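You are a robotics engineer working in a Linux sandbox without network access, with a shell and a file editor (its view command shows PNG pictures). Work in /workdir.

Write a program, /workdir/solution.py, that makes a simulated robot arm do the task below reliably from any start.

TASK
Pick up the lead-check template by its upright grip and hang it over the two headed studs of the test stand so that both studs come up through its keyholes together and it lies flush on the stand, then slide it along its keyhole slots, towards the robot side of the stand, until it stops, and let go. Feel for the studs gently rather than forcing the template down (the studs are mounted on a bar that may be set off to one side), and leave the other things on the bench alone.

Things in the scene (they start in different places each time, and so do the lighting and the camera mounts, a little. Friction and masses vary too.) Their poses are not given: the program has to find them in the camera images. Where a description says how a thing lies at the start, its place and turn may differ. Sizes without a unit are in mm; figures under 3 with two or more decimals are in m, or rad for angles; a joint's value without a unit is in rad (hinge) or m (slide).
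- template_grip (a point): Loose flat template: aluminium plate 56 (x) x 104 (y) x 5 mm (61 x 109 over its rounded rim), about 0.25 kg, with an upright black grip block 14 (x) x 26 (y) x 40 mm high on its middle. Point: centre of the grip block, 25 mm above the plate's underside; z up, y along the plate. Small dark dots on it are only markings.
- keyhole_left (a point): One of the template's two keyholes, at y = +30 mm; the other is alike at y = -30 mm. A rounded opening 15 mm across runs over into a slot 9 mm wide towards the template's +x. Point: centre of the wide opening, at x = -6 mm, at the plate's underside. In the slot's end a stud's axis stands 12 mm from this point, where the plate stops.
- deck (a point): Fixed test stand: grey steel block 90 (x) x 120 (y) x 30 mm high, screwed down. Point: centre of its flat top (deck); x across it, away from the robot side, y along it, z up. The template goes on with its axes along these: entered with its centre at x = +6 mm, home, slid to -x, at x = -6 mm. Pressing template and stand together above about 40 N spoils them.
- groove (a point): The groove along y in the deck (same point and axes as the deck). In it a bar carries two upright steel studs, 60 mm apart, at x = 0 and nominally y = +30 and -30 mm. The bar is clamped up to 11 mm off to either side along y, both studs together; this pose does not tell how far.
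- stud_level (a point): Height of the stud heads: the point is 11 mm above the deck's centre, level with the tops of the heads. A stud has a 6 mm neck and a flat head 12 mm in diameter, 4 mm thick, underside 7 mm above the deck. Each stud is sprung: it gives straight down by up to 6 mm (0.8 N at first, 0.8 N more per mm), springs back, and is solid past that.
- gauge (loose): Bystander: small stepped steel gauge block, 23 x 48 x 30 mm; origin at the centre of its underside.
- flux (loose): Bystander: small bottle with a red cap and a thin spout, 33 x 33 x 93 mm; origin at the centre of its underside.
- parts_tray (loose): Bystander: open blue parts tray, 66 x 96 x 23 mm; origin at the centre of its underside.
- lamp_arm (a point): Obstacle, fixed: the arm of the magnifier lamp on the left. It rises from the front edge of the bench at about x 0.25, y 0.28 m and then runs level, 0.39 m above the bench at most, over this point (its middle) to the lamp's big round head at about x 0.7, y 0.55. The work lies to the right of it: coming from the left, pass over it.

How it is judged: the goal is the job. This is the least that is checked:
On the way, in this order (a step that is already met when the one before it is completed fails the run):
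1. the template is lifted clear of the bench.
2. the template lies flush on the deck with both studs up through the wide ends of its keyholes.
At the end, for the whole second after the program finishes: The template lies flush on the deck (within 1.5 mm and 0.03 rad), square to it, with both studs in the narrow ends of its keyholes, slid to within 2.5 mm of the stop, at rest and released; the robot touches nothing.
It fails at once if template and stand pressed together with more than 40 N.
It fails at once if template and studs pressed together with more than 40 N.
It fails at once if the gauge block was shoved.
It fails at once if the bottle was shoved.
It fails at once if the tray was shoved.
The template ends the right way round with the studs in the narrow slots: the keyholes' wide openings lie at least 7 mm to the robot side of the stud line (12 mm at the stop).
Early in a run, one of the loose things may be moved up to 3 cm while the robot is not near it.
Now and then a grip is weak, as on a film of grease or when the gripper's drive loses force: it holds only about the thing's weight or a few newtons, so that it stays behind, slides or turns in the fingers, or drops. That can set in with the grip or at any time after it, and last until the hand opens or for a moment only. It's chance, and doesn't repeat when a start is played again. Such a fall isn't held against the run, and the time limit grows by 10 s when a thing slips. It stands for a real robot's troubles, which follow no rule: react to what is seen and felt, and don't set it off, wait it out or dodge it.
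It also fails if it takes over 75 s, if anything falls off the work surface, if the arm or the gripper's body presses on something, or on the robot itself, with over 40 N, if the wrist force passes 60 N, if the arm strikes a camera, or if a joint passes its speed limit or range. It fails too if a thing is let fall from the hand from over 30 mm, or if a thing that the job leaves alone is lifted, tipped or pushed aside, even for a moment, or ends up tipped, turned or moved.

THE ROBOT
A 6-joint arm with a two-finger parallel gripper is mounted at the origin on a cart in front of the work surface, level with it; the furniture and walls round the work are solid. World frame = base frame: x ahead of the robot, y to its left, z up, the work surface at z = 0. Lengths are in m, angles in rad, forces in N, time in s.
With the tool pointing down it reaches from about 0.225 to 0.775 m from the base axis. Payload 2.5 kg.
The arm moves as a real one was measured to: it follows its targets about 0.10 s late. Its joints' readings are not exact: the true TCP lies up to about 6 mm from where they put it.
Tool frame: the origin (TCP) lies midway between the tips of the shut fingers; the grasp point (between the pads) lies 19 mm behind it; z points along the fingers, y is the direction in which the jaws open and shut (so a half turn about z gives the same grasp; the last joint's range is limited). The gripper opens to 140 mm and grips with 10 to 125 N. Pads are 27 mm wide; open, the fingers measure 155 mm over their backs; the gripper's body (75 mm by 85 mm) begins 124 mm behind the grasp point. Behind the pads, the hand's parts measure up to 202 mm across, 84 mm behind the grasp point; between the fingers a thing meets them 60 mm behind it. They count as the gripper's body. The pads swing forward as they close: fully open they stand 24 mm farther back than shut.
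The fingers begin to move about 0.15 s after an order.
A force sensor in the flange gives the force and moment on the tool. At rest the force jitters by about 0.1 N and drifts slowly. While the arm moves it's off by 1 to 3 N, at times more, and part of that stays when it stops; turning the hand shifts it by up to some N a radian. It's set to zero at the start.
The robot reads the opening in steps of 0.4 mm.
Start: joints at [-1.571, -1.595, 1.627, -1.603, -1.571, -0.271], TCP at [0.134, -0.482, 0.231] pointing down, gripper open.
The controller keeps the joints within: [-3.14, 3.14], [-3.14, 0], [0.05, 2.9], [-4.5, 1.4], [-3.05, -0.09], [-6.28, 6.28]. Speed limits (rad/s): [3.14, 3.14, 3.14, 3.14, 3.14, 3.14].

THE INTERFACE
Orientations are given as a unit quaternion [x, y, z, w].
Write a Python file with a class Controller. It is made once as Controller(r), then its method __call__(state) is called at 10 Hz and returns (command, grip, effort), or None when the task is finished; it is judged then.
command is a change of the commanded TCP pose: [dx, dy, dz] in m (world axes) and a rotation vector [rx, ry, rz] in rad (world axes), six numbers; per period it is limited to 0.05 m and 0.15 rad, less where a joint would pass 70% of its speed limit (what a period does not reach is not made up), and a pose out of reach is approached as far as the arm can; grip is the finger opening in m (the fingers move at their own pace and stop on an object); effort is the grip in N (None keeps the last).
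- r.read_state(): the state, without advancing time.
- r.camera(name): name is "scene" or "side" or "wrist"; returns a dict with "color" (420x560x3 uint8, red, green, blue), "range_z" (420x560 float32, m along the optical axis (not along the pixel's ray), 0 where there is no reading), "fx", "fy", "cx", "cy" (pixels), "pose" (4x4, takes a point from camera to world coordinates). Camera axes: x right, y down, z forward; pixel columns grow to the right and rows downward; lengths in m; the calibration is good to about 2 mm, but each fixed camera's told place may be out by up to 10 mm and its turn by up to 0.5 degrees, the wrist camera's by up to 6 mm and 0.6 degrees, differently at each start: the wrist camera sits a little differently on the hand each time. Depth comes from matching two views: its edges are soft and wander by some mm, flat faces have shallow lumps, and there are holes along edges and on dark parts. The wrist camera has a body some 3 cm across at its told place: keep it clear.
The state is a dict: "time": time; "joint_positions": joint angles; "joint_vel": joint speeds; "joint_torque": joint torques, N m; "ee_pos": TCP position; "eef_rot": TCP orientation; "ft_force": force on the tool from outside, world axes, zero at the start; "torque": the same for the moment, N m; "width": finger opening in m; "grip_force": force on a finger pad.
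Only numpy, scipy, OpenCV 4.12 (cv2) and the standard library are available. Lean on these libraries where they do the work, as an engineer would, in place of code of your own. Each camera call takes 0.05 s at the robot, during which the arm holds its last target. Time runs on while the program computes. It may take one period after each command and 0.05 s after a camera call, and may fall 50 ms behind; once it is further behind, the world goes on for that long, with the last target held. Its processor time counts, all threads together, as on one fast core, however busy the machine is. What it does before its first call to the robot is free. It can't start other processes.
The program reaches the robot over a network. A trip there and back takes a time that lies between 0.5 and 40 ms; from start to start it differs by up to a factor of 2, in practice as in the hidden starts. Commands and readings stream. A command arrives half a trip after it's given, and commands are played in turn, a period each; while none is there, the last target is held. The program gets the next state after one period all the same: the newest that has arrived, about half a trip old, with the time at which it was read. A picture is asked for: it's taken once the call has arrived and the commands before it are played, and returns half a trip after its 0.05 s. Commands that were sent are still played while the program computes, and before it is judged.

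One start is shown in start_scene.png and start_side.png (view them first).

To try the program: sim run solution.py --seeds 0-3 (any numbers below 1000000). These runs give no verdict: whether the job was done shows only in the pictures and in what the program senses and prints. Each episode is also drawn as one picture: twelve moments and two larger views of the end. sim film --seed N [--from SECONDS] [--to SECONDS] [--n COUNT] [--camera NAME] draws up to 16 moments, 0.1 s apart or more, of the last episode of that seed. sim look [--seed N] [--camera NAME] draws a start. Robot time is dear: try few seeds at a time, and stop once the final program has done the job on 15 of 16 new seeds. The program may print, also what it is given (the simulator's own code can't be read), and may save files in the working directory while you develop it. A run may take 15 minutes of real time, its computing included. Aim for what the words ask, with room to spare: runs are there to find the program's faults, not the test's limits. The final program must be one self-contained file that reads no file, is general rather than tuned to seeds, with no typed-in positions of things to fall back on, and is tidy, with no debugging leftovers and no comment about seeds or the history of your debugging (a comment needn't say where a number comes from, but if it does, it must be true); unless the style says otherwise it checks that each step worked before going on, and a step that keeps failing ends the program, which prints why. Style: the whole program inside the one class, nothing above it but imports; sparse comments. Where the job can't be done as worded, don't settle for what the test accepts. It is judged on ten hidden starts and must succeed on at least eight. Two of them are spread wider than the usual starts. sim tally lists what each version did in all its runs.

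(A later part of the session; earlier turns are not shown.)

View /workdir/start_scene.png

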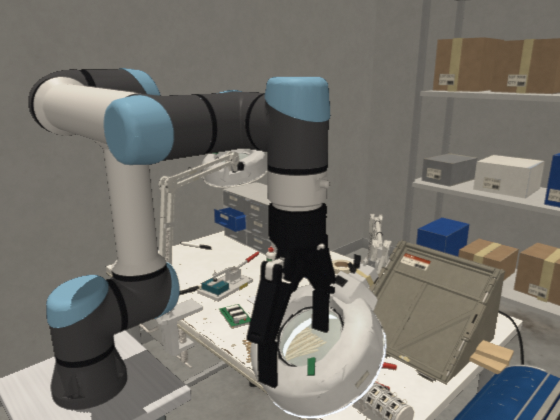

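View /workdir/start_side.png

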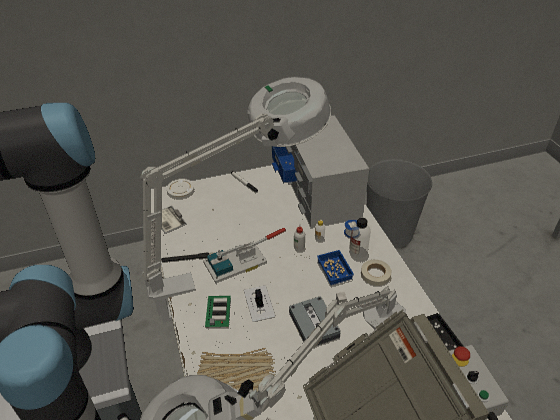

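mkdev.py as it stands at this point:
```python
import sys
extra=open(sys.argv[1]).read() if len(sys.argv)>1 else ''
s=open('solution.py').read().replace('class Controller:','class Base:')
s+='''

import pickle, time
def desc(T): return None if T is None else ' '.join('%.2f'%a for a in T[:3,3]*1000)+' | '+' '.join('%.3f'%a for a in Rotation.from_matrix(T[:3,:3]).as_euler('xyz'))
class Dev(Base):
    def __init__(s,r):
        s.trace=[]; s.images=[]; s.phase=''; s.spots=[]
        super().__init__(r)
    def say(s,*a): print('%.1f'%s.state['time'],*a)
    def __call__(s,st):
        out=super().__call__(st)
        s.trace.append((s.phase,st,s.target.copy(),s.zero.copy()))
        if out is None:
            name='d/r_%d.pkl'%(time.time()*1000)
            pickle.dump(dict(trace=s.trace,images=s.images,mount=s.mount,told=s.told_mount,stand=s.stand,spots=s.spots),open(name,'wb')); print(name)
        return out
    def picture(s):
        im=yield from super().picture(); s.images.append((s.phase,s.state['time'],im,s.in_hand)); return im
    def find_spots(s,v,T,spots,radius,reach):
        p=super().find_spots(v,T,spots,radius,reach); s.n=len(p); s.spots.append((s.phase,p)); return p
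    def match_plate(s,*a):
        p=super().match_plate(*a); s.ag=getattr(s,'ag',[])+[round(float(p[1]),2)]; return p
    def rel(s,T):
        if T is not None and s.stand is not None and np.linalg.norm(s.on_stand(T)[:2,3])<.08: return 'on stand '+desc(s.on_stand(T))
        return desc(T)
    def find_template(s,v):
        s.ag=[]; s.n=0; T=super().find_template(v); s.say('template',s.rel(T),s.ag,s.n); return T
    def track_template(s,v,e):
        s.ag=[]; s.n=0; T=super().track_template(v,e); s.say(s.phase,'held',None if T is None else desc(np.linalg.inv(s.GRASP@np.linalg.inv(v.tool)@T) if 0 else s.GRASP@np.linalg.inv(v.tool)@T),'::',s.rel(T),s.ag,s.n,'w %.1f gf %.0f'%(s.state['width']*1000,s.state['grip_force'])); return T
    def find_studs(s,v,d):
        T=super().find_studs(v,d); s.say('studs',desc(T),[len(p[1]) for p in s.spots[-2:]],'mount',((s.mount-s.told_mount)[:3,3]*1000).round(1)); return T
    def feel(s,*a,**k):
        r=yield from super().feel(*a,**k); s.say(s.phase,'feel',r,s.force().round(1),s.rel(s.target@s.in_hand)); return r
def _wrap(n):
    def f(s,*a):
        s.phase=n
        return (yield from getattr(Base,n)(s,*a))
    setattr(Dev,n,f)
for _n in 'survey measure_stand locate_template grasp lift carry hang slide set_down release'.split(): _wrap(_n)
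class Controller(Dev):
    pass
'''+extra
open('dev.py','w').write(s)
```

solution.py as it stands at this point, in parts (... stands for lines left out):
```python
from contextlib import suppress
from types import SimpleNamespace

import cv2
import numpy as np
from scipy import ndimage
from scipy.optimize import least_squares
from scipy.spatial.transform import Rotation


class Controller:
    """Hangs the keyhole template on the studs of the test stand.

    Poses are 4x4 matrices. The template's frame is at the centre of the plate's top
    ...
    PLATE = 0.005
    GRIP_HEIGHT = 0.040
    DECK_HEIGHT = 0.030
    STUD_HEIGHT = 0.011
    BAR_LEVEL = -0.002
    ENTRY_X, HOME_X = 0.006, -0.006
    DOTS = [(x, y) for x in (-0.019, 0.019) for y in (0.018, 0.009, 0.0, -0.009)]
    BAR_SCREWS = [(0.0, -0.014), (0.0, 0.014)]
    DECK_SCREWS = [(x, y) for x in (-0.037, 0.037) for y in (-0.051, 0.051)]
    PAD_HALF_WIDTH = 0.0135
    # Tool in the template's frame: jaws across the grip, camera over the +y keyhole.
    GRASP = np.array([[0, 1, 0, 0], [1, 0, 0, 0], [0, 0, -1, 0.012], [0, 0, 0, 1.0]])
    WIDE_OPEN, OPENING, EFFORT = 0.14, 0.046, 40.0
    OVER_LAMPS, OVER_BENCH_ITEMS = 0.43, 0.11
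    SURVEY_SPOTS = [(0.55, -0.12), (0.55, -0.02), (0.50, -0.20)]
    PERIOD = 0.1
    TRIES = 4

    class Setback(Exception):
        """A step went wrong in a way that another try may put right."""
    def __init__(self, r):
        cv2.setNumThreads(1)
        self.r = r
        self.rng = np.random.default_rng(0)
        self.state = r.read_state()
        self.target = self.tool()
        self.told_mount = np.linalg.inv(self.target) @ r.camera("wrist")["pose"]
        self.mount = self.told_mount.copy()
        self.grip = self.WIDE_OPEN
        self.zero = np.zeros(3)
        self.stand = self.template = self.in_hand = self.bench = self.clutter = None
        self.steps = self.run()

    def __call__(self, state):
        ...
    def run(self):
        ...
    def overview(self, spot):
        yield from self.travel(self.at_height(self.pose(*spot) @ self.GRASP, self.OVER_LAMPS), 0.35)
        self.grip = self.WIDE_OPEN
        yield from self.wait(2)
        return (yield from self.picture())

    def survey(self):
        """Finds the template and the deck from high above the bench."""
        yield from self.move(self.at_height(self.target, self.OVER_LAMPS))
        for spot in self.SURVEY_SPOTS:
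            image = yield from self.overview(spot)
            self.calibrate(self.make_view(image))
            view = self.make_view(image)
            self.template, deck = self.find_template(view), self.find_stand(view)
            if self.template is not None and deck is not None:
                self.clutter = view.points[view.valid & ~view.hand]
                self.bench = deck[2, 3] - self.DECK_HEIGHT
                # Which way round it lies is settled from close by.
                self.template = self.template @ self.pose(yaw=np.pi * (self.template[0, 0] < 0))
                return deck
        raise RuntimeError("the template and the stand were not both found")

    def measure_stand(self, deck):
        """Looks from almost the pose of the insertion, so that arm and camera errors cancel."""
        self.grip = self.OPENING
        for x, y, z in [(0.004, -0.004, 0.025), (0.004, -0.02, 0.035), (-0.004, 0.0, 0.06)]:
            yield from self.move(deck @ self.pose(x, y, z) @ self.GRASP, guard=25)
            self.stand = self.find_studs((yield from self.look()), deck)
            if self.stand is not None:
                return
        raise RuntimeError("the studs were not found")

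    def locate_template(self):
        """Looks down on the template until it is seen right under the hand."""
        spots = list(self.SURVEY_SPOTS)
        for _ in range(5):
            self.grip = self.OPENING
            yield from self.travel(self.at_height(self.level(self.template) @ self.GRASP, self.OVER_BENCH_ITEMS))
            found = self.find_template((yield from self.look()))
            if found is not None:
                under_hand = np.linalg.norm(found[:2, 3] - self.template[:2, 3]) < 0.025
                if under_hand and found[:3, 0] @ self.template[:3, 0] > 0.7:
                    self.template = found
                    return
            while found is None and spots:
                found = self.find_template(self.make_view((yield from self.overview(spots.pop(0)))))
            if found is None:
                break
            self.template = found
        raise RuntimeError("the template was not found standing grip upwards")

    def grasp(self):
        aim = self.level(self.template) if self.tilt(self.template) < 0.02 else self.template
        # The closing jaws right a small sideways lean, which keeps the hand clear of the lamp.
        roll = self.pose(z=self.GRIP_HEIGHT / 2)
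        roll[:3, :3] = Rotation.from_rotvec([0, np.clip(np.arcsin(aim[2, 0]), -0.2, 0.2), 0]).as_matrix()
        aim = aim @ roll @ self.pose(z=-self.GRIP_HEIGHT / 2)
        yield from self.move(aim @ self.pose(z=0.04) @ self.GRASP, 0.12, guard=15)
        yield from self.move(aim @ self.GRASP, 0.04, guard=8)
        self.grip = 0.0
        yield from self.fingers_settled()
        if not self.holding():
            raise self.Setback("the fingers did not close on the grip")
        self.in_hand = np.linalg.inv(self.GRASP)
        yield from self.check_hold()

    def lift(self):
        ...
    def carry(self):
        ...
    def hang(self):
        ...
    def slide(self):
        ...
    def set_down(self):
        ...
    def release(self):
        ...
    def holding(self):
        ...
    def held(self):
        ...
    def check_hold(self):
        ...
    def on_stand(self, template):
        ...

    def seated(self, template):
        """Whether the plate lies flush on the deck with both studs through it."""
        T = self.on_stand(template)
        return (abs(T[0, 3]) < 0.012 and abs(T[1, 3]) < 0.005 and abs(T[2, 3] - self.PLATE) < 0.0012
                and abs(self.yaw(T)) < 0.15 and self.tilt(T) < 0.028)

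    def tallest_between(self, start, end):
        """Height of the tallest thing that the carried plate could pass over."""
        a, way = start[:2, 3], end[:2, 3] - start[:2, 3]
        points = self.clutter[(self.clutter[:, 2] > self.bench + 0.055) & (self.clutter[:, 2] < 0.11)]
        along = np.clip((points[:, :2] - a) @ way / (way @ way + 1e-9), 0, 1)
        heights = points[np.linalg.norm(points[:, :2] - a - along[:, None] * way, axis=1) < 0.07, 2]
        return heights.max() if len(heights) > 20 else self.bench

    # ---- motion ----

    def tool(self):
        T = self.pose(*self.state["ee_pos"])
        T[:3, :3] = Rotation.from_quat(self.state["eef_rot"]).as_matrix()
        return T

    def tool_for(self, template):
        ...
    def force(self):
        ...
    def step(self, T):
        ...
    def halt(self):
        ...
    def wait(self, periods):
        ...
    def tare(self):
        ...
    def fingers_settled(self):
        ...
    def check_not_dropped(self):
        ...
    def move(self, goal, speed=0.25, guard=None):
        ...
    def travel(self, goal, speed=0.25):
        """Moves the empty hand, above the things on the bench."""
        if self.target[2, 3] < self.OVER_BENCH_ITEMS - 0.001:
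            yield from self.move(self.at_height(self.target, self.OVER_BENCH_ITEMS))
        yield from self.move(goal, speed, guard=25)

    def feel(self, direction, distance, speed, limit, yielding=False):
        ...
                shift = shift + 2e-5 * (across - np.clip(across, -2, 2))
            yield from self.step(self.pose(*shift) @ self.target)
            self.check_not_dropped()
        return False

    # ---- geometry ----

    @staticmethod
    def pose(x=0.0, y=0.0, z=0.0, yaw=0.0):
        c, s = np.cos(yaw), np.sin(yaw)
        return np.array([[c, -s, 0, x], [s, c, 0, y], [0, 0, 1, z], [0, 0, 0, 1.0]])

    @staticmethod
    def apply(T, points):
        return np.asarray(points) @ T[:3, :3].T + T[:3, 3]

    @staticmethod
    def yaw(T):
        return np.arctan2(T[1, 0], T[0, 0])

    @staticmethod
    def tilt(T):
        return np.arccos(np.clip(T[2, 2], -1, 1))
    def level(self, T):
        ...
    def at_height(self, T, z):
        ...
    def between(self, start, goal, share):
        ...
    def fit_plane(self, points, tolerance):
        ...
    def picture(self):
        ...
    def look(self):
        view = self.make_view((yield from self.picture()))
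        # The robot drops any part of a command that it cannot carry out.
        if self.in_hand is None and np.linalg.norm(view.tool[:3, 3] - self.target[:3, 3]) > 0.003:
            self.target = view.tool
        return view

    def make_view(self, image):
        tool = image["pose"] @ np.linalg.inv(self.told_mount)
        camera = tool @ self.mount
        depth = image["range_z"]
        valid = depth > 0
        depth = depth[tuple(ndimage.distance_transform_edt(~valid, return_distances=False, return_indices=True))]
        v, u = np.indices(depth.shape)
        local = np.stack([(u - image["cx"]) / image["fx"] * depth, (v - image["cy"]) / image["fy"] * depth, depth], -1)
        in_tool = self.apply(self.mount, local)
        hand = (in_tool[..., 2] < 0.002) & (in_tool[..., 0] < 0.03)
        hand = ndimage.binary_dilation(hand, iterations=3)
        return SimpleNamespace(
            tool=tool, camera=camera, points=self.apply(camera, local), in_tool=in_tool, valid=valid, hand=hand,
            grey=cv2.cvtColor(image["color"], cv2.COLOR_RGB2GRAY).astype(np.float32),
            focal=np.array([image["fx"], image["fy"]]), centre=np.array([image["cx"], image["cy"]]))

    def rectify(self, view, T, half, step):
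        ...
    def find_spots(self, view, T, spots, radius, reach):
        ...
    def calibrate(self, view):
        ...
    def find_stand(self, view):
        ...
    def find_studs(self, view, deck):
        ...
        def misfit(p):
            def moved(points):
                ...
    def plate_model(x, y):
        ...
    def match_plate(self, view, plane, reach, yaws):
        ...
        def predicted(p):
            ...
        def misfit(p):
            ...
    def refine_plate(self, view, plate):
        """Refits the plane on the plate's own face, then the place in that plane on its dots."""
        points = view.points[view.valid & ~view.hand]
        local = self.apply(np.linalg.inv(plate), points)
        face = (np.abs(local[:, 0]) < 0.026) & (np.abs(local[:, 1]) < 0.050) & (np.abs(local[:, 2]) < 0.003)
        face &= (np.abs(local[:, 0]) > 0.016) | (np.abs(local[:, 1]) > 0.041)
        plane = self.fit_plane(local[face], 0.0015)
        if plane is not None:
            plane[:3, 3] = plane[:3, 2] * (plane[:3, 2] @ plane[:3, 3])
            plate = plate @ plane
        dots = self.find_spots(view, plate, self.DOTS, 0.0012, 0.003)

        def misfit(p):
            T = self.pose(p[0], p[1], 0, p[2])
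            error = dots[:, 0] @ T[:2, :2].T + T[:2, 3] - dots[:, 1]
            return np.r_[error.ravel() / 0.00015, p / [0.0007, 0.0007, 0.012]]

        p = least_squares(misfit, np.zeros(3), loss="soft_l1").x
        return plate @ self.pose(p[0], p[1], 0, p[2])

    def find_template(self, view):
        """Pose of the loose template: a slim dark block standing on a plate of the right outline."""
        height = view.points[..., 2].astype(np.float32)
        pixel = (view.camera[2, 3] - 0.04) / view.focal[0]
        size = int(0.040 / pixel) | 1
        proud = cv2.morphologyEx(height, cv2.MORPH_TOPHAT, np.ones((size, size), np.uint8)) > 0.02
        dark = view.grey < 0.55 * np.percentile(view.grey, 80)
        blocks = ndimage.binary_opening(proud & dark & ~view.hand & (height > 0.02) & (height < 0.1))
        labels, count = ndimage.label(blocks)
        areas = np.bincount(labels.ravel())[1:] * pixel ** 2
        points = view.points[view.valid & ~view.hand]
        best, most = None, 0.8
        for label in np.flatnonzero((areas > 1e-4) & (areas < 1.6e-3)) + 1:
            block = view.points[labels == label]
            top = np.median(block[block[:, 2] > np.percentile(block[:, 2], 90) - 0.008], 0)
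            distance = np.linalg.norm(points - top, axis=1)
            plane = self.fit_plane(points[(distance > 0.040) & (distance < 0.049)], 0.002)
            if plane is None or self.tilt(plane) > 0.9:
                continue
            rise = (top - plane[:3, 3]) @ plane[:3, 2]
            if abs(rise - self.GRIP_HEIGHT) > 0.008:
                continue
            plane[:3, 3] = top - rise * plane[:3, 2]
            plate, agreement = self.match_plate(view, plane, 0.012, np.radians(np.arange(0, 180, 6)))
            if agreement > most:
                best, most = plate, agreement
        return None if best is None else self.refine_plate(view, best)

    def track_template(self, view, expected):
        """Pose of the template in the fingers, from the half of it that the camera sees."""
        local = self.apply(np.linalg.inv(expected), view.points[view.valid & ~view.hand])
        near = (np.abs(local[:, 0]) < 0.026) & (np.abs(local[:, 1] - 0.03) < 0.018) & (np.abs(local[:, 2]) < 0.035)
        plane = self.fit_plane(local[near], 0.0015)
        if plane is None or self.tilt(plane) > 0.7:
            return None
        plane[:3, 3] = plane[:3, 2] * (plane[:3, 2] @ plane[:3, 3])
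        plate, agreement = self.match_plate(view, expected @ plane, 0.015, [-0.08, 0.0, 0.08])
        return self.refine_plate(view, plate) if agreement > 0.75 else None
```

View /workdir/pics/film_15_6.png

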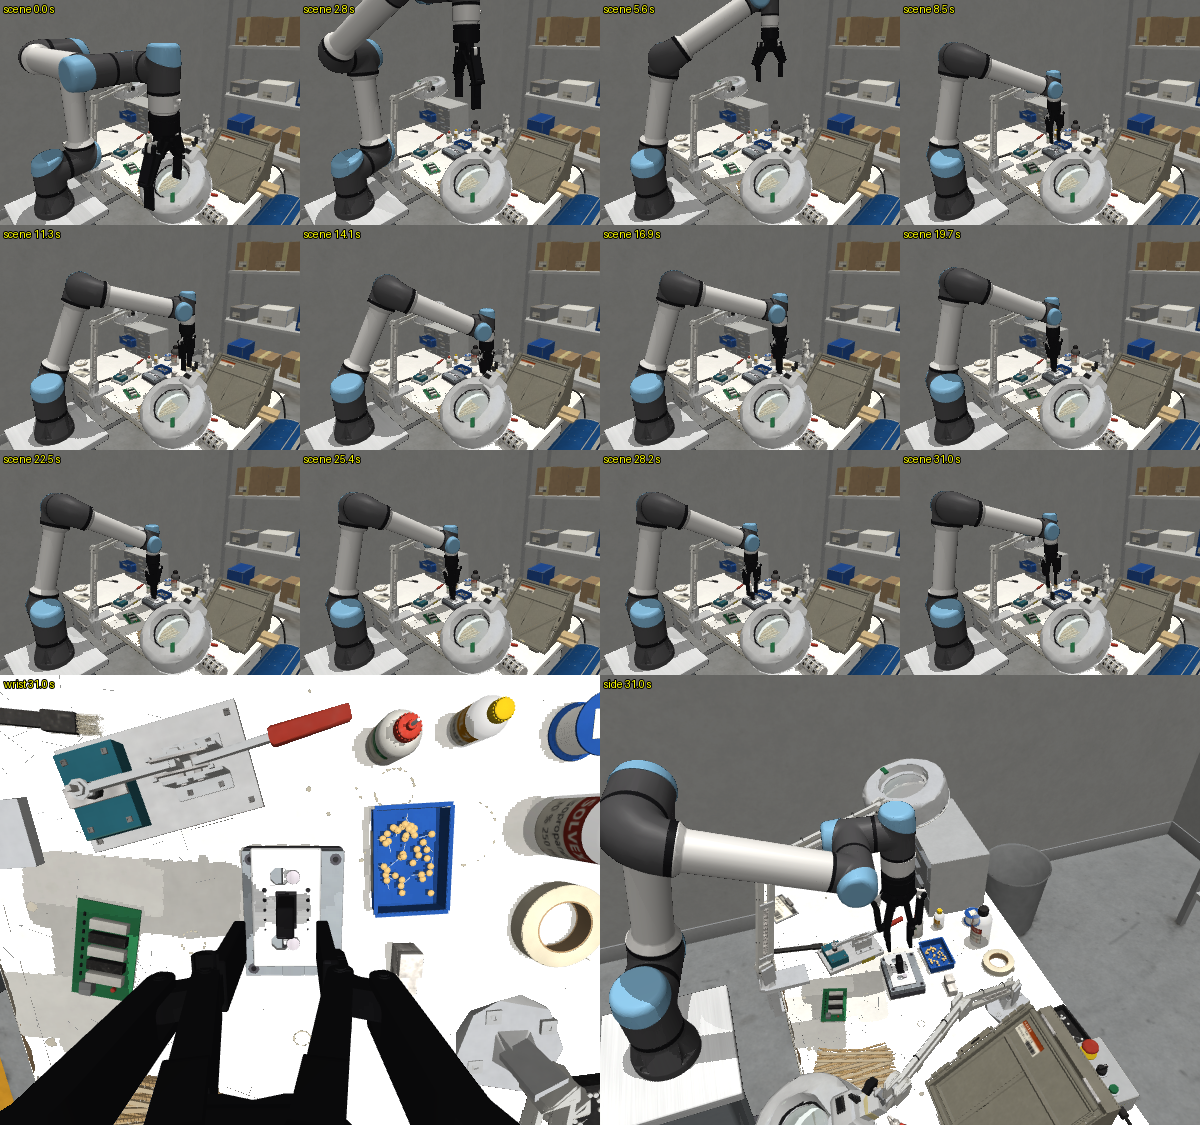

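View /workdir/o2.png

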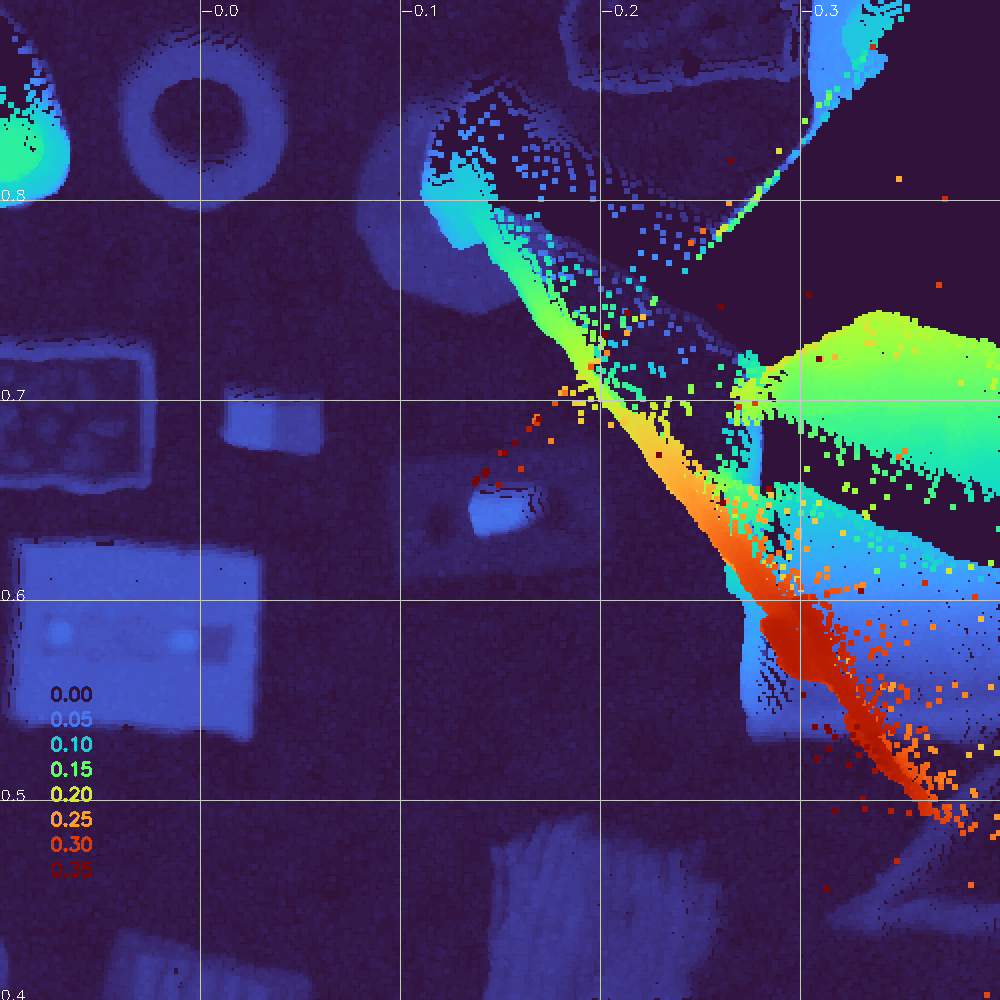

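```bash
cd /workdir; cat > x_probe.py <<'E'
    def run(s):
        deck=yield from s.survey()
        s.grip=0.0
        yield from s.move(s.pose(.625,-.20,.215)@s.GRASP)
        yield from s.tare()
        s.in_hand=None
        hit=yield from Base.feel(s,np.array([.62,-.78,0]),.07,.012,4)
        print('hit',hit,s.state['ee_pos'],s.force())
        yield from s.wait(3)
E
python3 mkdev.py x_probe.py; sim run dev.py --seeds 6
for i in $(seq 20 43); do sim look --seed $i --camera side >/dev/null; done
python3 - <<'E'
import cv2,numpy as np
ims=[cv2.imread('/workdir/pics/look_%d.png'%i) for i in range(20,44)]
print(ims[0].shape)
k=ims[0].shape[1]/560
ims=[cv2.resize(m[int(220*k):int(380*k),int(215*k):int(395*k)],(300,266)) for m in ims]
cv2.imwrite('/workdir/o1.png',np.vstack([np.hstack(ims[i:i+6]) for i in range(0,24,6)]))
E
```

View /workdir/o1.png

```text
seed 6: ran (12.66 s, 0.22 s of it while the program computed)
  peaks (forces smoothed over 0.04 s; joint_speed as a share of its limit): {'wrist_N': 8.1, 'joint_speed': 0.26}
  printed:
    5.8 template 642.89 -149.03 7.19 | 0.009 -0.005 0.110 [0.0, 0.0, 0.9] 8
    hit True [ 0.64707777 -0.22750391  0.22691537] [-6.0007874   5.54399171  2.8761517 ]
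    d/r_1799214177838.pkl
seed 6 drawn, picture: /workdir/pics/film_16_6.png
1 run
(420, 560, 3)
[ WARN:0@0.061] global loadsave.cpp:275 findDecoder imread_('/workdir/pics/look_27.png'): can't open/read file: check file path/integrity
[ WARN:0@0.062] global loadsave.cpp:275 findDecoder imread_('/workdir/pics/look_28.png'): can't open/read file: check file path/integrity
[ WARN:0@0.062] global loadsave.cpp:275 findDecoder imread_('/workdir/pics/look_29.png'): can't open/read file: check file path/integrity
[ WARN:0@0.062] global loadsave.cpp:275 findDecoder imread_('/workdir/pics/look_30.png'): can't open/read file: check file path/integrity
[ WARN:0@0.062] global loadsave.cpp:275 findDecoder imread_('/workdir/pics/look_31.png'): can't open/read file: check file path/integrity
[ WARN:0@0.062] global loadsave.cpp:275 findDecoder imread_('/workdir/pics/look_32.png'): can't open/read file: check file path/integrity
[ WARN:0@0.062] global loadsave.cpp:275 findDecoder imread_('/workdir/pics/look_33.png'): can't open/read file: check file path/integrity
[ WARN:0@0.062] global loadsave.cpp:275 findDecoder imread_('/workdir/pics/look_34.png'): can't open/read file: check file path/integrity
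[ WARN:0@0.062] global loadsave.cpp:275 findDecoder imread_('/workdir/pics/look_35.png'): can't open/read file: check file path/integrity
[ WARN:0@0.062] global loadsave.cpp:275 findDecoder imread_('/workdir/pics/look_36.png'): can't open/read file: check file path/integrity
[ WARN:0@0.062] global loadsave.cpp:275 findDecoder imread_('/workdir/pics/look_37.png'): can't open/read file: check file path/integrity
[ WARN:0@0.062] global loadsave.cpp:275 findDecoder imread_('/workdir/pics/look_38.png'): can't open/read file: check file path/integrity
[ WARN:0@0.062] global loadsave.cpp:275 findDecoder imread_('/workdir/pics/look_39.png'): can't open/read file: check file path/integrity
[ WARN:0@0.062] global loadsave.cpp:275 findDecoder imread_('/workdir/pics/look_40.png'): can't open/read file: check file path/integrity
[ WARN:0@0.062] global loadsave.cpp:275 findDecoder imread_('/workdir/pics/look_41.png'): can't open/read file: check file path/integrity
[ WARN:0@0.062] global loadsave.cpp:275 findDecoder imread_('/workdir/pics/look_42.png'): can't open/read file: check file path/integrity
[ WARN:0@0.062] global loadsave.cpp:275 findDecoder imread_('/workdir/pics/look_43.png'): can't open/read file: check file path/integrity
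Traceback (most recent call last):
  File "<stdin>", line 5, in <module>
TypeError: 'NoneType' object is not subscriptable
```

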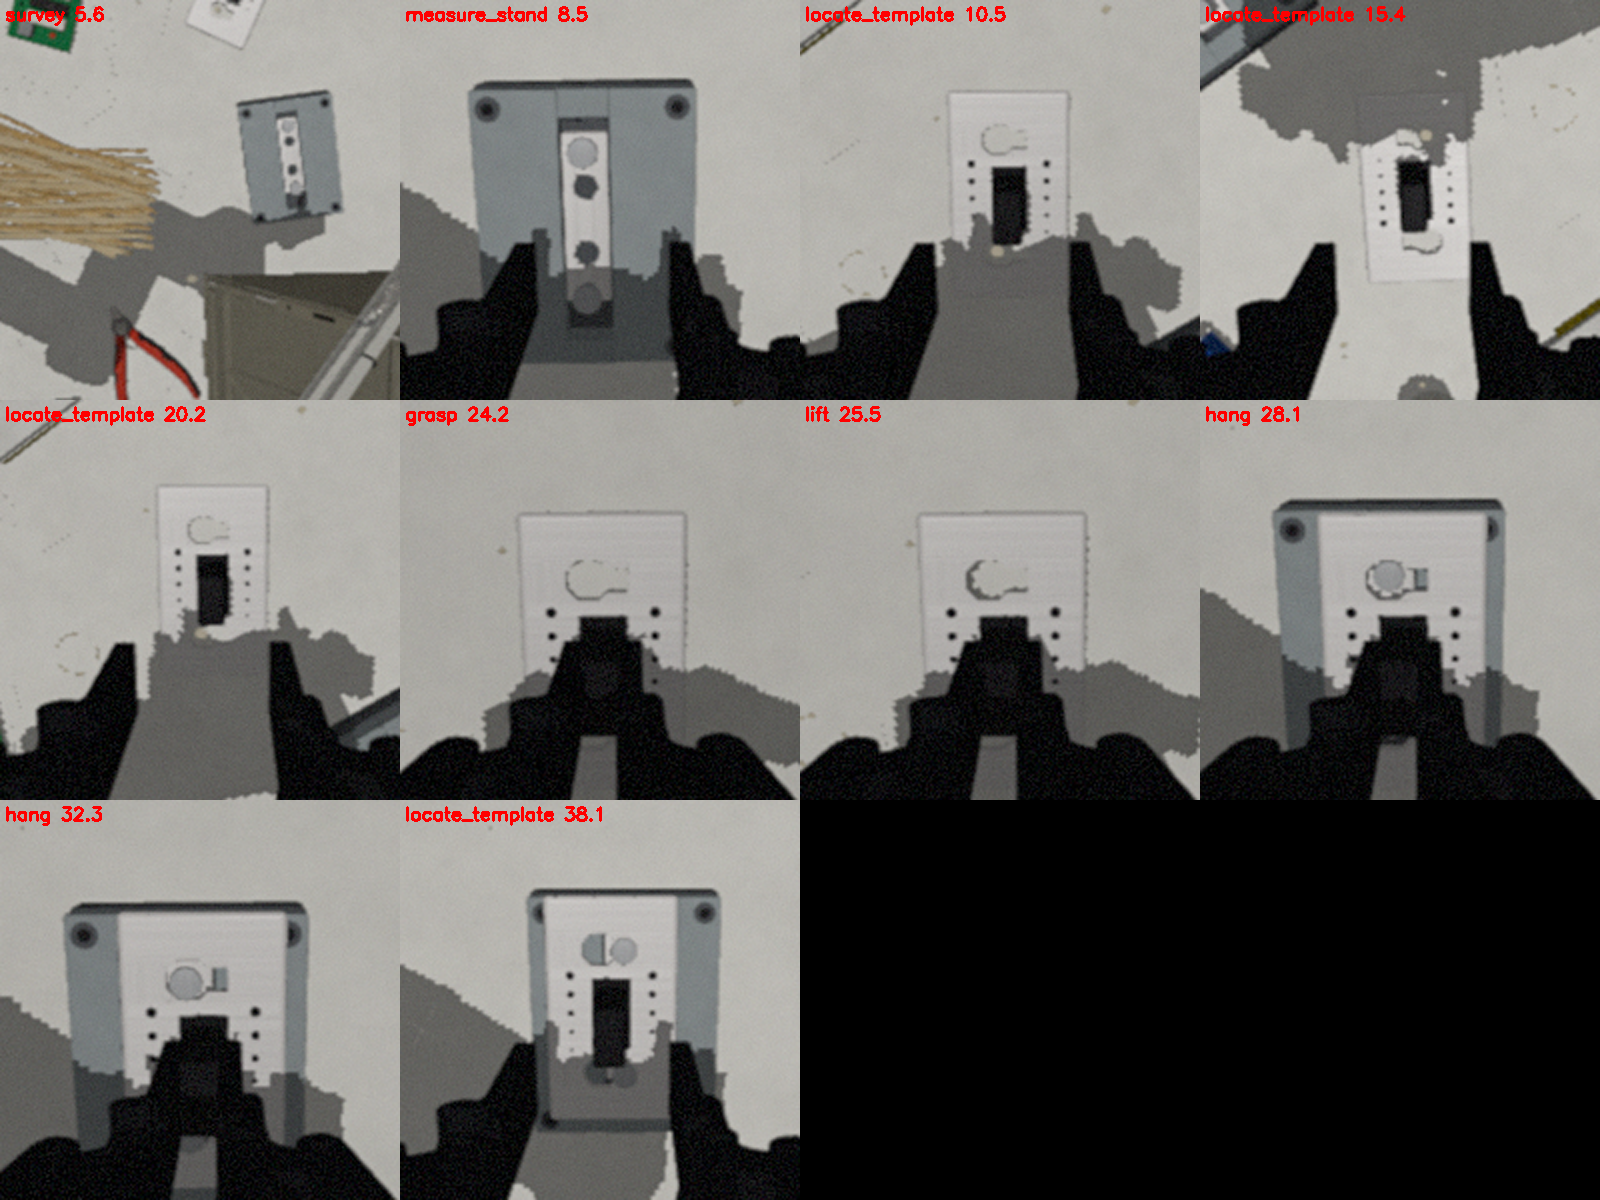

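```bash
cd /workdir; ls pics; sim look --seed 27 --camera side; sim tally
```

```text
film_15_2.png
film_15_3.png
film_15_4.png
film_15_5.png
film_15_6.png
film_15_7.png
film_16_6.png
film_7_0.png
film_7_1.png
film_7_2.png
film_9_0.png
film_9_1.png
look_1.png
look_10.png
look_11.png
look_12.png
look_13.png
look_14.png
look_15.png
look_16.png
look_17.png
look_18.png
look_19.png
look_2.png
look_20.png
look_21.png
look_22.png
look_23.png
look_24.png
look_25.png
look_26.png
look_3.png
look_4.png
look_5.png
look_6.png
look_7.png
look_8.png
look_9.png
picture: /workdir/pics/look_27.png
version 1, grab.py: 4 runs, on seeds 0-3; peak wrist force 0 N, highest fall 0 mm, largest shift of a thing to be left alone 0 mm
version 2, grab2.py: 3 runs, on seeds 0-2; peak wrist force 2 N, highest fall 0 mm, largest shift of a thing to be left alone 0 mm
version 3, dev.py: 2 runs, on seeds 0-1; peak wrist force 7 N, highest fall 0 mm, largest shift of a thing to be left alone 0 mm
version 4, dev.py: 6 runs, on seeds 2-7; peak wrist force 7 N, highest fall 0 mm, largest shift of a thing to be left alone 0 mm
version 5, dev.py: 1 runs, on seeds 6; peak wrist force 8 N, highest fall 0 mm, largest shift of a thing to be left alone 0 mm
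The program as it stands hasn't run.
```

```bash
cd /workdir; python3 - <<'E'
import cv2,numpy as np
ims=[cv2.imread('/workdir/pics/look_%d.png'%i) for i in range(3,27)]
ims=[cv2.resize(m[220:380,215:395],(300,266)) for m in ims]
for i,m in enumerate(ims): cv2.putText(m,str(20+i),(5,20),0,.7,(0,0,255),2)
cv2.imwrite('/workdir/o1.png',np.vstack([np.hstack(ims[i:i+6]) for i in range(0,24,6)]))
E
```

View /workdir/o1.png

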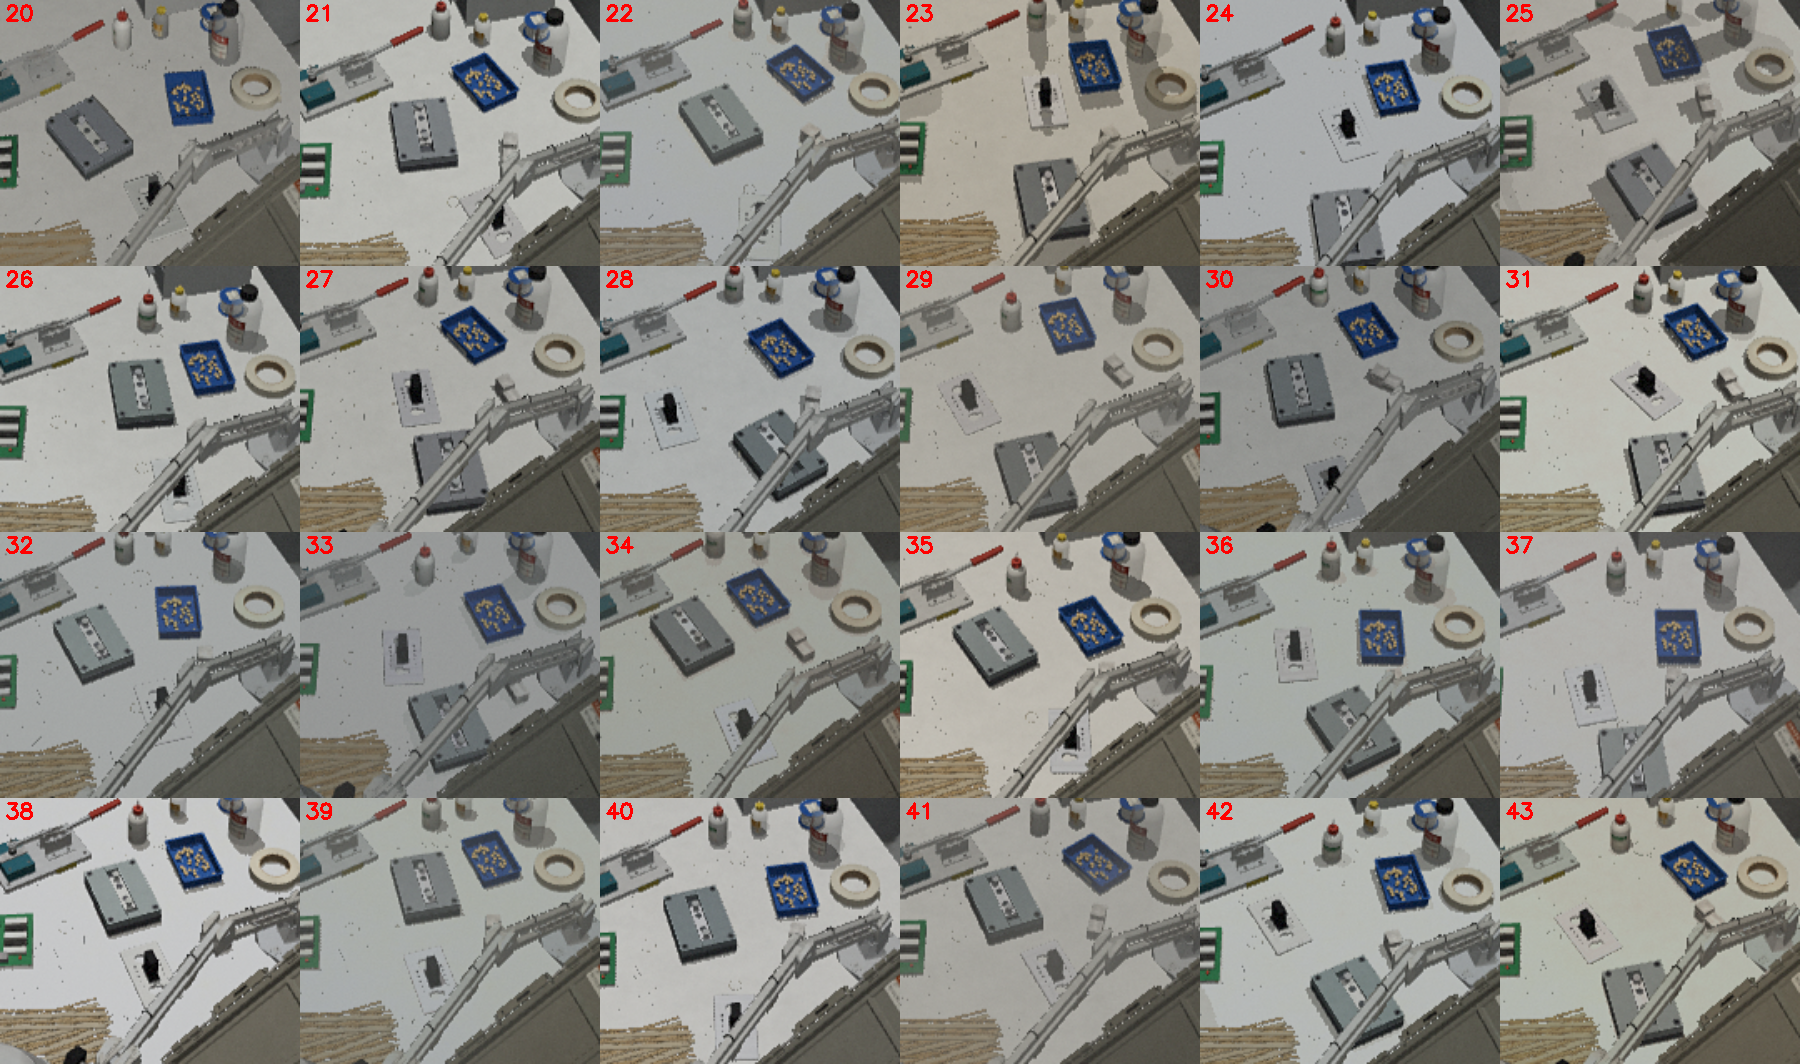

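```bash
cd /workdir; python3 - <<'E'
s=open('solution.py').read()
def rep(a,b):
    global s
    assert s.count(a)==1,(s.count(a),a); s=s.replace(a,b)
def between(a,b,new):
    global s
    i=s.index(a); j=s.index(b); s=s[:i]+new+s[j:]
between("    # Tool in the template's frame","    OVER_LAMPS,",'''    # Spheres round the hand, in the tool frame: x, y, z, radius.
    HAND = np.array([(0, y, z, 0.016) for y in (-0.022, 0.022) for z in (-0.015, -0.045)]
                    + [(0, y, z, 0.022) for y in (-0.046, 0.046) for z in (-0.08, -0.11, -0.14)]
                    + [(0, 0, z, 0.048) for z in np.arange(-0.36, -0.16, 0.024)]
                    + [(0.08, 0.016, -0.224, 0.025)])
    WRIST_BEHIND = 0.344
    WIDE_OPEN, OPENING, EFFORT = 0.14, 0.042, 40.0
''')
rep("self.stand = self.template = self.in_hand = self.bench = self.clutter = None","self.stand = self.template = self.in_hand = self.bench = self.obstacles = None\n        self.lean = 0.0")
rep("self.pose(*spot) @ self.GRASP, self.OVER_LAMPS)","self.pose(*spot) @ self.grasp_frame(0), self.OVER_LAMPS)")
rep('''bench."""
        yield from self.move(self.at_height(self.target, self.OVER_LAMPS))
''','''bench."""
        side = self.r.camera("side")
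        side = self.apply(side["pose"], self.unproject(side, side["range_z"])[side["range_z"] > 0])
        left = side[(side[:, 0] > 0.24) & (side[:, 1] > 0)]
        yield from self.move(self.at_height(self.target, self.OVER_LAMPS))
''')
rep("                self.clutter = view.points[view.valid & ~view.hand]\n","                self.obstacles = KDTree(np.vstack([self.solid(view.points[view.valid & ~view.hand], 0.01), self.solid(left, 0.02)]))\n")
rep('''        for x, y, z in [(0.004, -0.004, 0.025), (0.004, -0.02, 0.035), (-0.004, 0.0, 0.06)]:
            yield from self.move(deck @ self.pose(x, y, z) @ self.GRASP, guard=25)
''','''        self.lean = self.choose_lean([self.template, deck @ self.pose(self.ENTRY_X)], [0, 0.04, 0.07])
        for x, y, z in [(0.004, 0.0, 0.025), (0.0, -0.008, 0.04), (-0.004, 0.008, 0.06)]:
            yield from self.move(deck @ self.pose(x, y, z) @ self.grasp_frame(self.lean), guard=25)
''')
rep('''            yield from self.travel(self.at_height(self.level(self.template) @ self.GRASP, self.OVER_BENCH_ITEMS))
''','''            place = self.level(self.template)
            rise = max(self.OVER_BENCH_ITEMS - place[2, 3], 0.06)
            lean = self.choose_lean([place], [rise], self.lean)
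            yield from self.travel(place @ self.grasp_frame(lean) @ self.pose(z=-rise))
''')
between("        yield from self.move(aim @ self.pose(z=0.04)","        self.grip = 0.0",'''        places = [aim] if self.seated(self.template) else [aim, self.stand @ self.pose(self.ENTRY_X)]
        grasp = self.grasp_frame(self.choose_lean(places, [0, 0.04, 0.07], self.lean))
        yield from self.move(aim @ grasp @ self.pose(z=-0.04), 0.12, guard=15)
        yield from self.move(aim @ grasp, 0.04, guard=8)
''')
rep("np.linalg.inv(self.GRASP)","np.linalg.inv(grasp)")
between("    def tallest_between","    # ---- motion",'''    # ---- keeping clear ----

    def solid(self, points, cell):
        """The points that stand tall, without stray readings, and more for their unseen undersides."""
        points = points[(points[:, 2] > 0.06) & (points[:, 2] < self.OVER_LAMPS)]
        _, index, counts = np.unique(np.floor(points / cell).astype(int) @ [1, 1000, 1000000],
                                     return_inverse=True, return_counts=True)
        points = points[counts[index] >= 12][::2]
        return np.vstack([points, points[points[:, 2] > 0.13] - [0, 0, 0.03]])

    def clearance(self, tool):
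        wrist = tool[:3, 3] - self.WRIST_BEHIND * tool[:3, 2]
        towards_base = -np.r_[wrist[:2], 0] / np.hypot(*wrist[:2])
        centres = np.vstack([self.apply(tool, self.HAND[:, :3]), wrist + np.outer([0.05, 0.1], towards_base)])
        return np.min(self.obstacles.query(centres, distance_upper_bound=0.1)[0] - np.r_[self.HAND[:, 3], 0.06, 0.07])

    def grasp_frame(self, lean):
        """The tool in the template's frame: jaws across the grip, camera over the +y keyhole, leaning that way."""
        T = self.pose(z=0.026)
        T[:3, :3] = Rotation.from_rotvec([-lean, 0, 0]).as_matrix() @ [[0, 1, 0], [1, 0, 0], [0, 0, -1]]
        return T @ self.pose(z=0.013)

    def choose_lean(self, places, rises, preferred=0.0):
        """The lean nearest the preferred one that keeps the hand clear of the lamps at and above the places."""
        def room(lean):
            poses = [self.pose(z=rise) @ place @ self.grasp_frame(lean) for place in places for rise in rises]
            return min(0.018, *map(self.clearance, poses))

        lean = max(sorted(np.linspace(0, 0.4, 9), key=lambda a: abs(a - preferred)), key=room)
        if room(lean) < -0.015:
            raise RuntimeError("there is no room for the hand")
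        return lean

    def tallest_between(self, start, end):
        """Height of the tallest thing on the bench that the carried plate could pass over."""
        a, way = start[:2, 3], end[:2, 3] - start[:2, 3]
        points = self.obstacles.data[self.obstacles.data[:, 2] < 0.1]
        along = np.clip((points[:, :2] - a) @ way / (way @ way + 1e-9), 0, 1)
        near = np.linalg.norm(points[:, :2] - a - along[:, None] * way, axis=1) < 0.06
        return points[near, 2].max(initial=self.bench)

''')
rep('''        if self.target[2, 3] < self.OVER_BENCH_ITEMS - 0.001:
            yield from self.move(self.at_height(self.target, self.OVER_BENCH_ITEMS))
''','''        if self.target[2, 3] < self.OVER_BENCH_ITEMS - 0.001:
            yield from self.move(self.target @ self.pose(z=self.target[2, 3] - self.OVER_BENCH_ITEMS))
''')
rep('''        v, u = np.indices(depth.shape)
        local = np.stack([(u - image["cx"]) / image["fx"] * depth, (v - image["cy"]) / image["fy"] * depth, depth], -1)
''','''        local = self.unproject(image, depth)
''')
rep('''    def make_view(self''','''    @staticmethod
    def unproject(image, depth):
        v, u = np.indices(depth.shape)
        return np.stack([(u - image["cx"]) / image["fx"] * depth, (v - image["cy"]) / image["fy"] * depth, depth], -1)

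    def make_view(self''')
rep("from scipy.spatial.transform","from scipy.spatial import KDTree\nfrom scipy.spatial.transform")
rep('''then the place in that plane on its dots."""''','''then the place in that plane on its dots, which it counts."""''')
rep('''        p = least_squares(misfit, np.zeros(3), loss="soft_l1").x
        return plate @ self.pose(p[0], p[1], 0, p[2])''','''        p = least_squares(misfit, np.zeros(3), loss="soft_l1").x
        return plate @ self.pose(p[0], p[1], 0, p[2]), len(dots)''')
rep("best, most = None, 0.8","best, most = None, 0.88")
rep('''            if agreement > most:
                best, most = plate, agreement
        return None if best is None else self.refine_plate(view, best)''','''            if agreement > 0.7:
                plate, dots = self.refine_plate(view, plate)
                if agreement + 0.02 * dots > most:
                    best, most = plate, agreement + 0.02 * dots
        return best''')
rep("self.refine_plate(view, plate) if agreement > 0.75","self.refine_plate(view, plate)[0] if agreement > 0.75")
open('solution.py','w').write(s)
m=open('mkdev.py').read()
m=m.replace("desc(np.linalg.inv(s.GRASP@np.linalg.inv(v.tool)@T) if 0 else s.GRASP@np.linalg.inv(v.tool)@T)","desc(np.linalg.inv(e)@T)")
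m=m.replace("    def rel(s,T):","""    def choose_lean(s,places,rises,preferred=0.):
        l=super().choose_lean(places,rises,preferred)
        f=lambda l:[round(1000*min(min(s.clearance(s.pose(z=r)@p@s.grasp_frame(l)) for r in rises),.099)) for p in places]
        if l>0 or min(f(0))<25: s.say('lean %.2f'%l,f(0),f(l))
        return l
    def rel(s,T):""")
m=m.replace("            name='d/r_","            if s.obstacles is not None: print('min clearance',min((round(1000*min(s.clearance(t[2]),.1)),t[0]) for t in s.trace if t[0]!='survey'))\n            name='d/r_")
m=m.replace("spots=s.spots)","spots=s.spots,obs=None if s.obstacles is None else s.obstacles.data)")
open('mkdev.py','w').write(m)
E
cat > x_centre.py <<'E'
    def feel(s,d,dist,speed,limit,yielding=False):
        if dist==0.0125:
            r=yield from super().feel(d,.009,speed,limit)
            if r: return r
            T=s.target; base=s.tool()[:3,3]; o=[]
            for ax,sg in ((1,1),(1,-1),(0,1)):
                yield from s.tare()
                u=s.stand[:3,ax]*sg
                yield from Base.feel(s,u,.004,.002,2)
                o.append(round(float((s.tool()[:3,3]-base)@u*1000),2))
                yield from s.move(T,.02)
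            print('free travel +y -y +x',o)
            yield from s.tare()
            dist=.0035
        return (yield from super().feel(d,dist,speed,limit,yielding))
E
python3 mkdev.py x_centre.py; sim run dev.py --seeds 21,26,28,37 | grep -v "slide feel\|held"
```

```text
seed 21: ran (37.15 s, 0.46 s of it while the program computed)
  peaks (forces smoothed over 0.04 s; joint_speed as a share of its limit): {'wrist_N': 6.7, 'joint_speed': 0.26}
  printed:
    5.8 template 641.66 -191.11 3.60 | -0.004 -0.011 0.138 [0.86] 8
    5.8 lean 0.35 [-1, 99] [20, 68]
    8.6 studs 574.41 15.17 27.25 | 0.000 0.000 -0.164 [2, 2] mount [ 2.5 -2.5  0. ]
    8.6 lean 0.35 [4] [20]
    10.7 template 637.41 -192.07 1.81 | -0.004 0.005 0.142 [0.96] 8
    10.7 lean 0.35 [-2, 99] [21, 60]
    21.9 hang feel False [-0.1 -0.1 -0.1] on stand 6.00 0.00 10.00 | -0.000 0.000 -0.000
    free travel +y -y +x [1.52, 1.94, 2.16]
    28.6 hang feel False [ 0.1 -0.   0.6] on stand 6.00 0.00 6.50 | 0.000 0.000 0.000
    29.4 hang feel True [0.1 0.4 4.5] on stand 5.96 -0.01 5.29 | -0.000 0.000 0.000
    34.6 lean 0.35 [99] [57]
    35.6 template on stand -5.16 -0.35 5.10 | -0.005 0.014 -0.004 [0.95] 8
    The template is home.
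    min clearance (21, 'carry')
    d/r_1799214386692.pkl
seed 26: ran (37.32 s, 0.72 s of it while the program computed)
  peaks (forces smoothed over 0.04 s; joint_speed as a share of its limit): {'wrist_N': 7.09, 'joint_speed': 0.26}
  printed:
    5.8 template 638.42 -153.87 4.60 | -0.000 0.001 -0.127 [0.59, 0.89] 8
    5.8 lean 0.00 [21, 99] [21, 99]
    8.8 studs 615.85 7.13 28.52 | 0.000 0.000 -0.153 [2, 2] mount [ 8.2 -2.4  0. ]
    10.7 template 636.20 -154.40 3.59 | 0.002 0.001 -0.131 [0.93] 8
    10.7 lean 0.00 [22, 99] [22, 99]
    21.6 hang feel False [ 0.1 -0.2 -0.1] on stand 6.00 -0.00 10.00 | -0.000 0.000 -0.000
    free travel +y -y +x [1.73, 1.75, 1.83]
    28.2 hang feel False [ 0.1 -0.3  0.5] on stand 6.00 -0.00 6.50 | 0.000 0.000 -0.000
    29.1 hang feel True [-0.6  0.3  4.7] on stand 5.89 0.00 5.01 | -0.000 0.000 -0.000
    35.5 template on stand -5.86 -0.04 5.11 | -0.003 0.002 -0.000 [0.0, 0.0, 0.0, 0.68, 0.57, 0.0, 0.97] 8
    The template is home.
    min clearance (22, 'carry')
    d/r_1799214387677.pkl
seed 28: ran (37.39 s, 0.71 s of it while the program computed)
  peaks (forces smoothed over 0.04 s; joint_speed as a share of its limit): {'wrist_N': 6.39, 'joint_speed': 0.26}
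  printed:
    5.8 template 474.32 -3.06 1.04 | -0.010 0.003 0.004 [0.03, 0.94] 5
    8.7 studs 620.13 -129.65 25.20 | 0.000 0.000 0.241 [2, 1] mount [3.2 0.1 0. ]
    10.9 template 473.28 -1.06 0.56 | -0.001 0.004 -0.005 [0.46, 0.96, 0.68] 8
    22.1 hang feel False [-0.2  0.2  0.3] on stand 6.00 -0.00 10.00 | -0.000 0.000 0.000
    free travel +y -y +x [1.21, 2.24, 1.91]
    28.7 hang feel False [-0.5 -0.1  0. ] on stand 6.00 -0.00 6.50 | -0.000 0.000 0.000
    29.6 hang feel True [-1.2  0.2  5.1] on stand 5.93 0.07 5.08 | 0.000 0.000 0.000
    35.9 template on stand -5.45 -0.03 5.03 | -0.000 0.001 0.003 [0.96] 8
    The template is home.
    min clearance (49, 'locate_template')
    d/r_1799214387339.pkl
seed 37: ran (36.83 s, 0.75 s of it while the program computed)
  peaks (forces smoothed over 0.04 s; joint_speed as a share of its limit): {'wrist_N': 7.27, 'joint_speed': 0.26}
  printed:
    5.8 template 529.63 -58.48 -0.09 | 0.002 0.003 -0.084 [0.54, 0.01, 0.04, 0.91] 8
    5.8 lean 0.00 [99, 24] [99, 24]
    8.9 studs 566.18 -191.50 23.89 | 0.000 0.000 -0.199 [2, 2] mount [ 6.5 -1.3  0. ]
    10.6 template 528.20 -57.24 -0.87 | -0.001 0.002 -0.082 [0.96, 0.67] 7
    21.3 hang feel False [-0.6 -0.4  0.2] on stand 6.00 0.00 10.00 | -0.000 0.000 -0.000
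    free travel +y -y +x [1.8, 1.72, 1.87]
    28.1 hang feel False [-0.  -0.2  0.1] on stand 6.00 0.00 6.50 | 0.000 0.000 -0.000
    29.0 hang feel True [-0.7  0.2  4.3] on stand 5.87 0.04 4.98 | 0.000 0.000 -0.000
    35.3 template on stand -5.67 -0.12 5.01 | -0.001 -0.000 0.000 [0.95] 7
    The template is home.
    min clearance (26, 'hang')
    d/r_1799214386010.pkl
seed 21 drawn, picture: /workdir/pics/film_20_21.png
seed 26 drawn, picture: /workdir/pics/film_20_26.png
seed 28 drawn, picture: /workdir/pics/film_20_28.png
seed 37 drawn, picture: /workdir/pics/film_20_37.png
4 run
```

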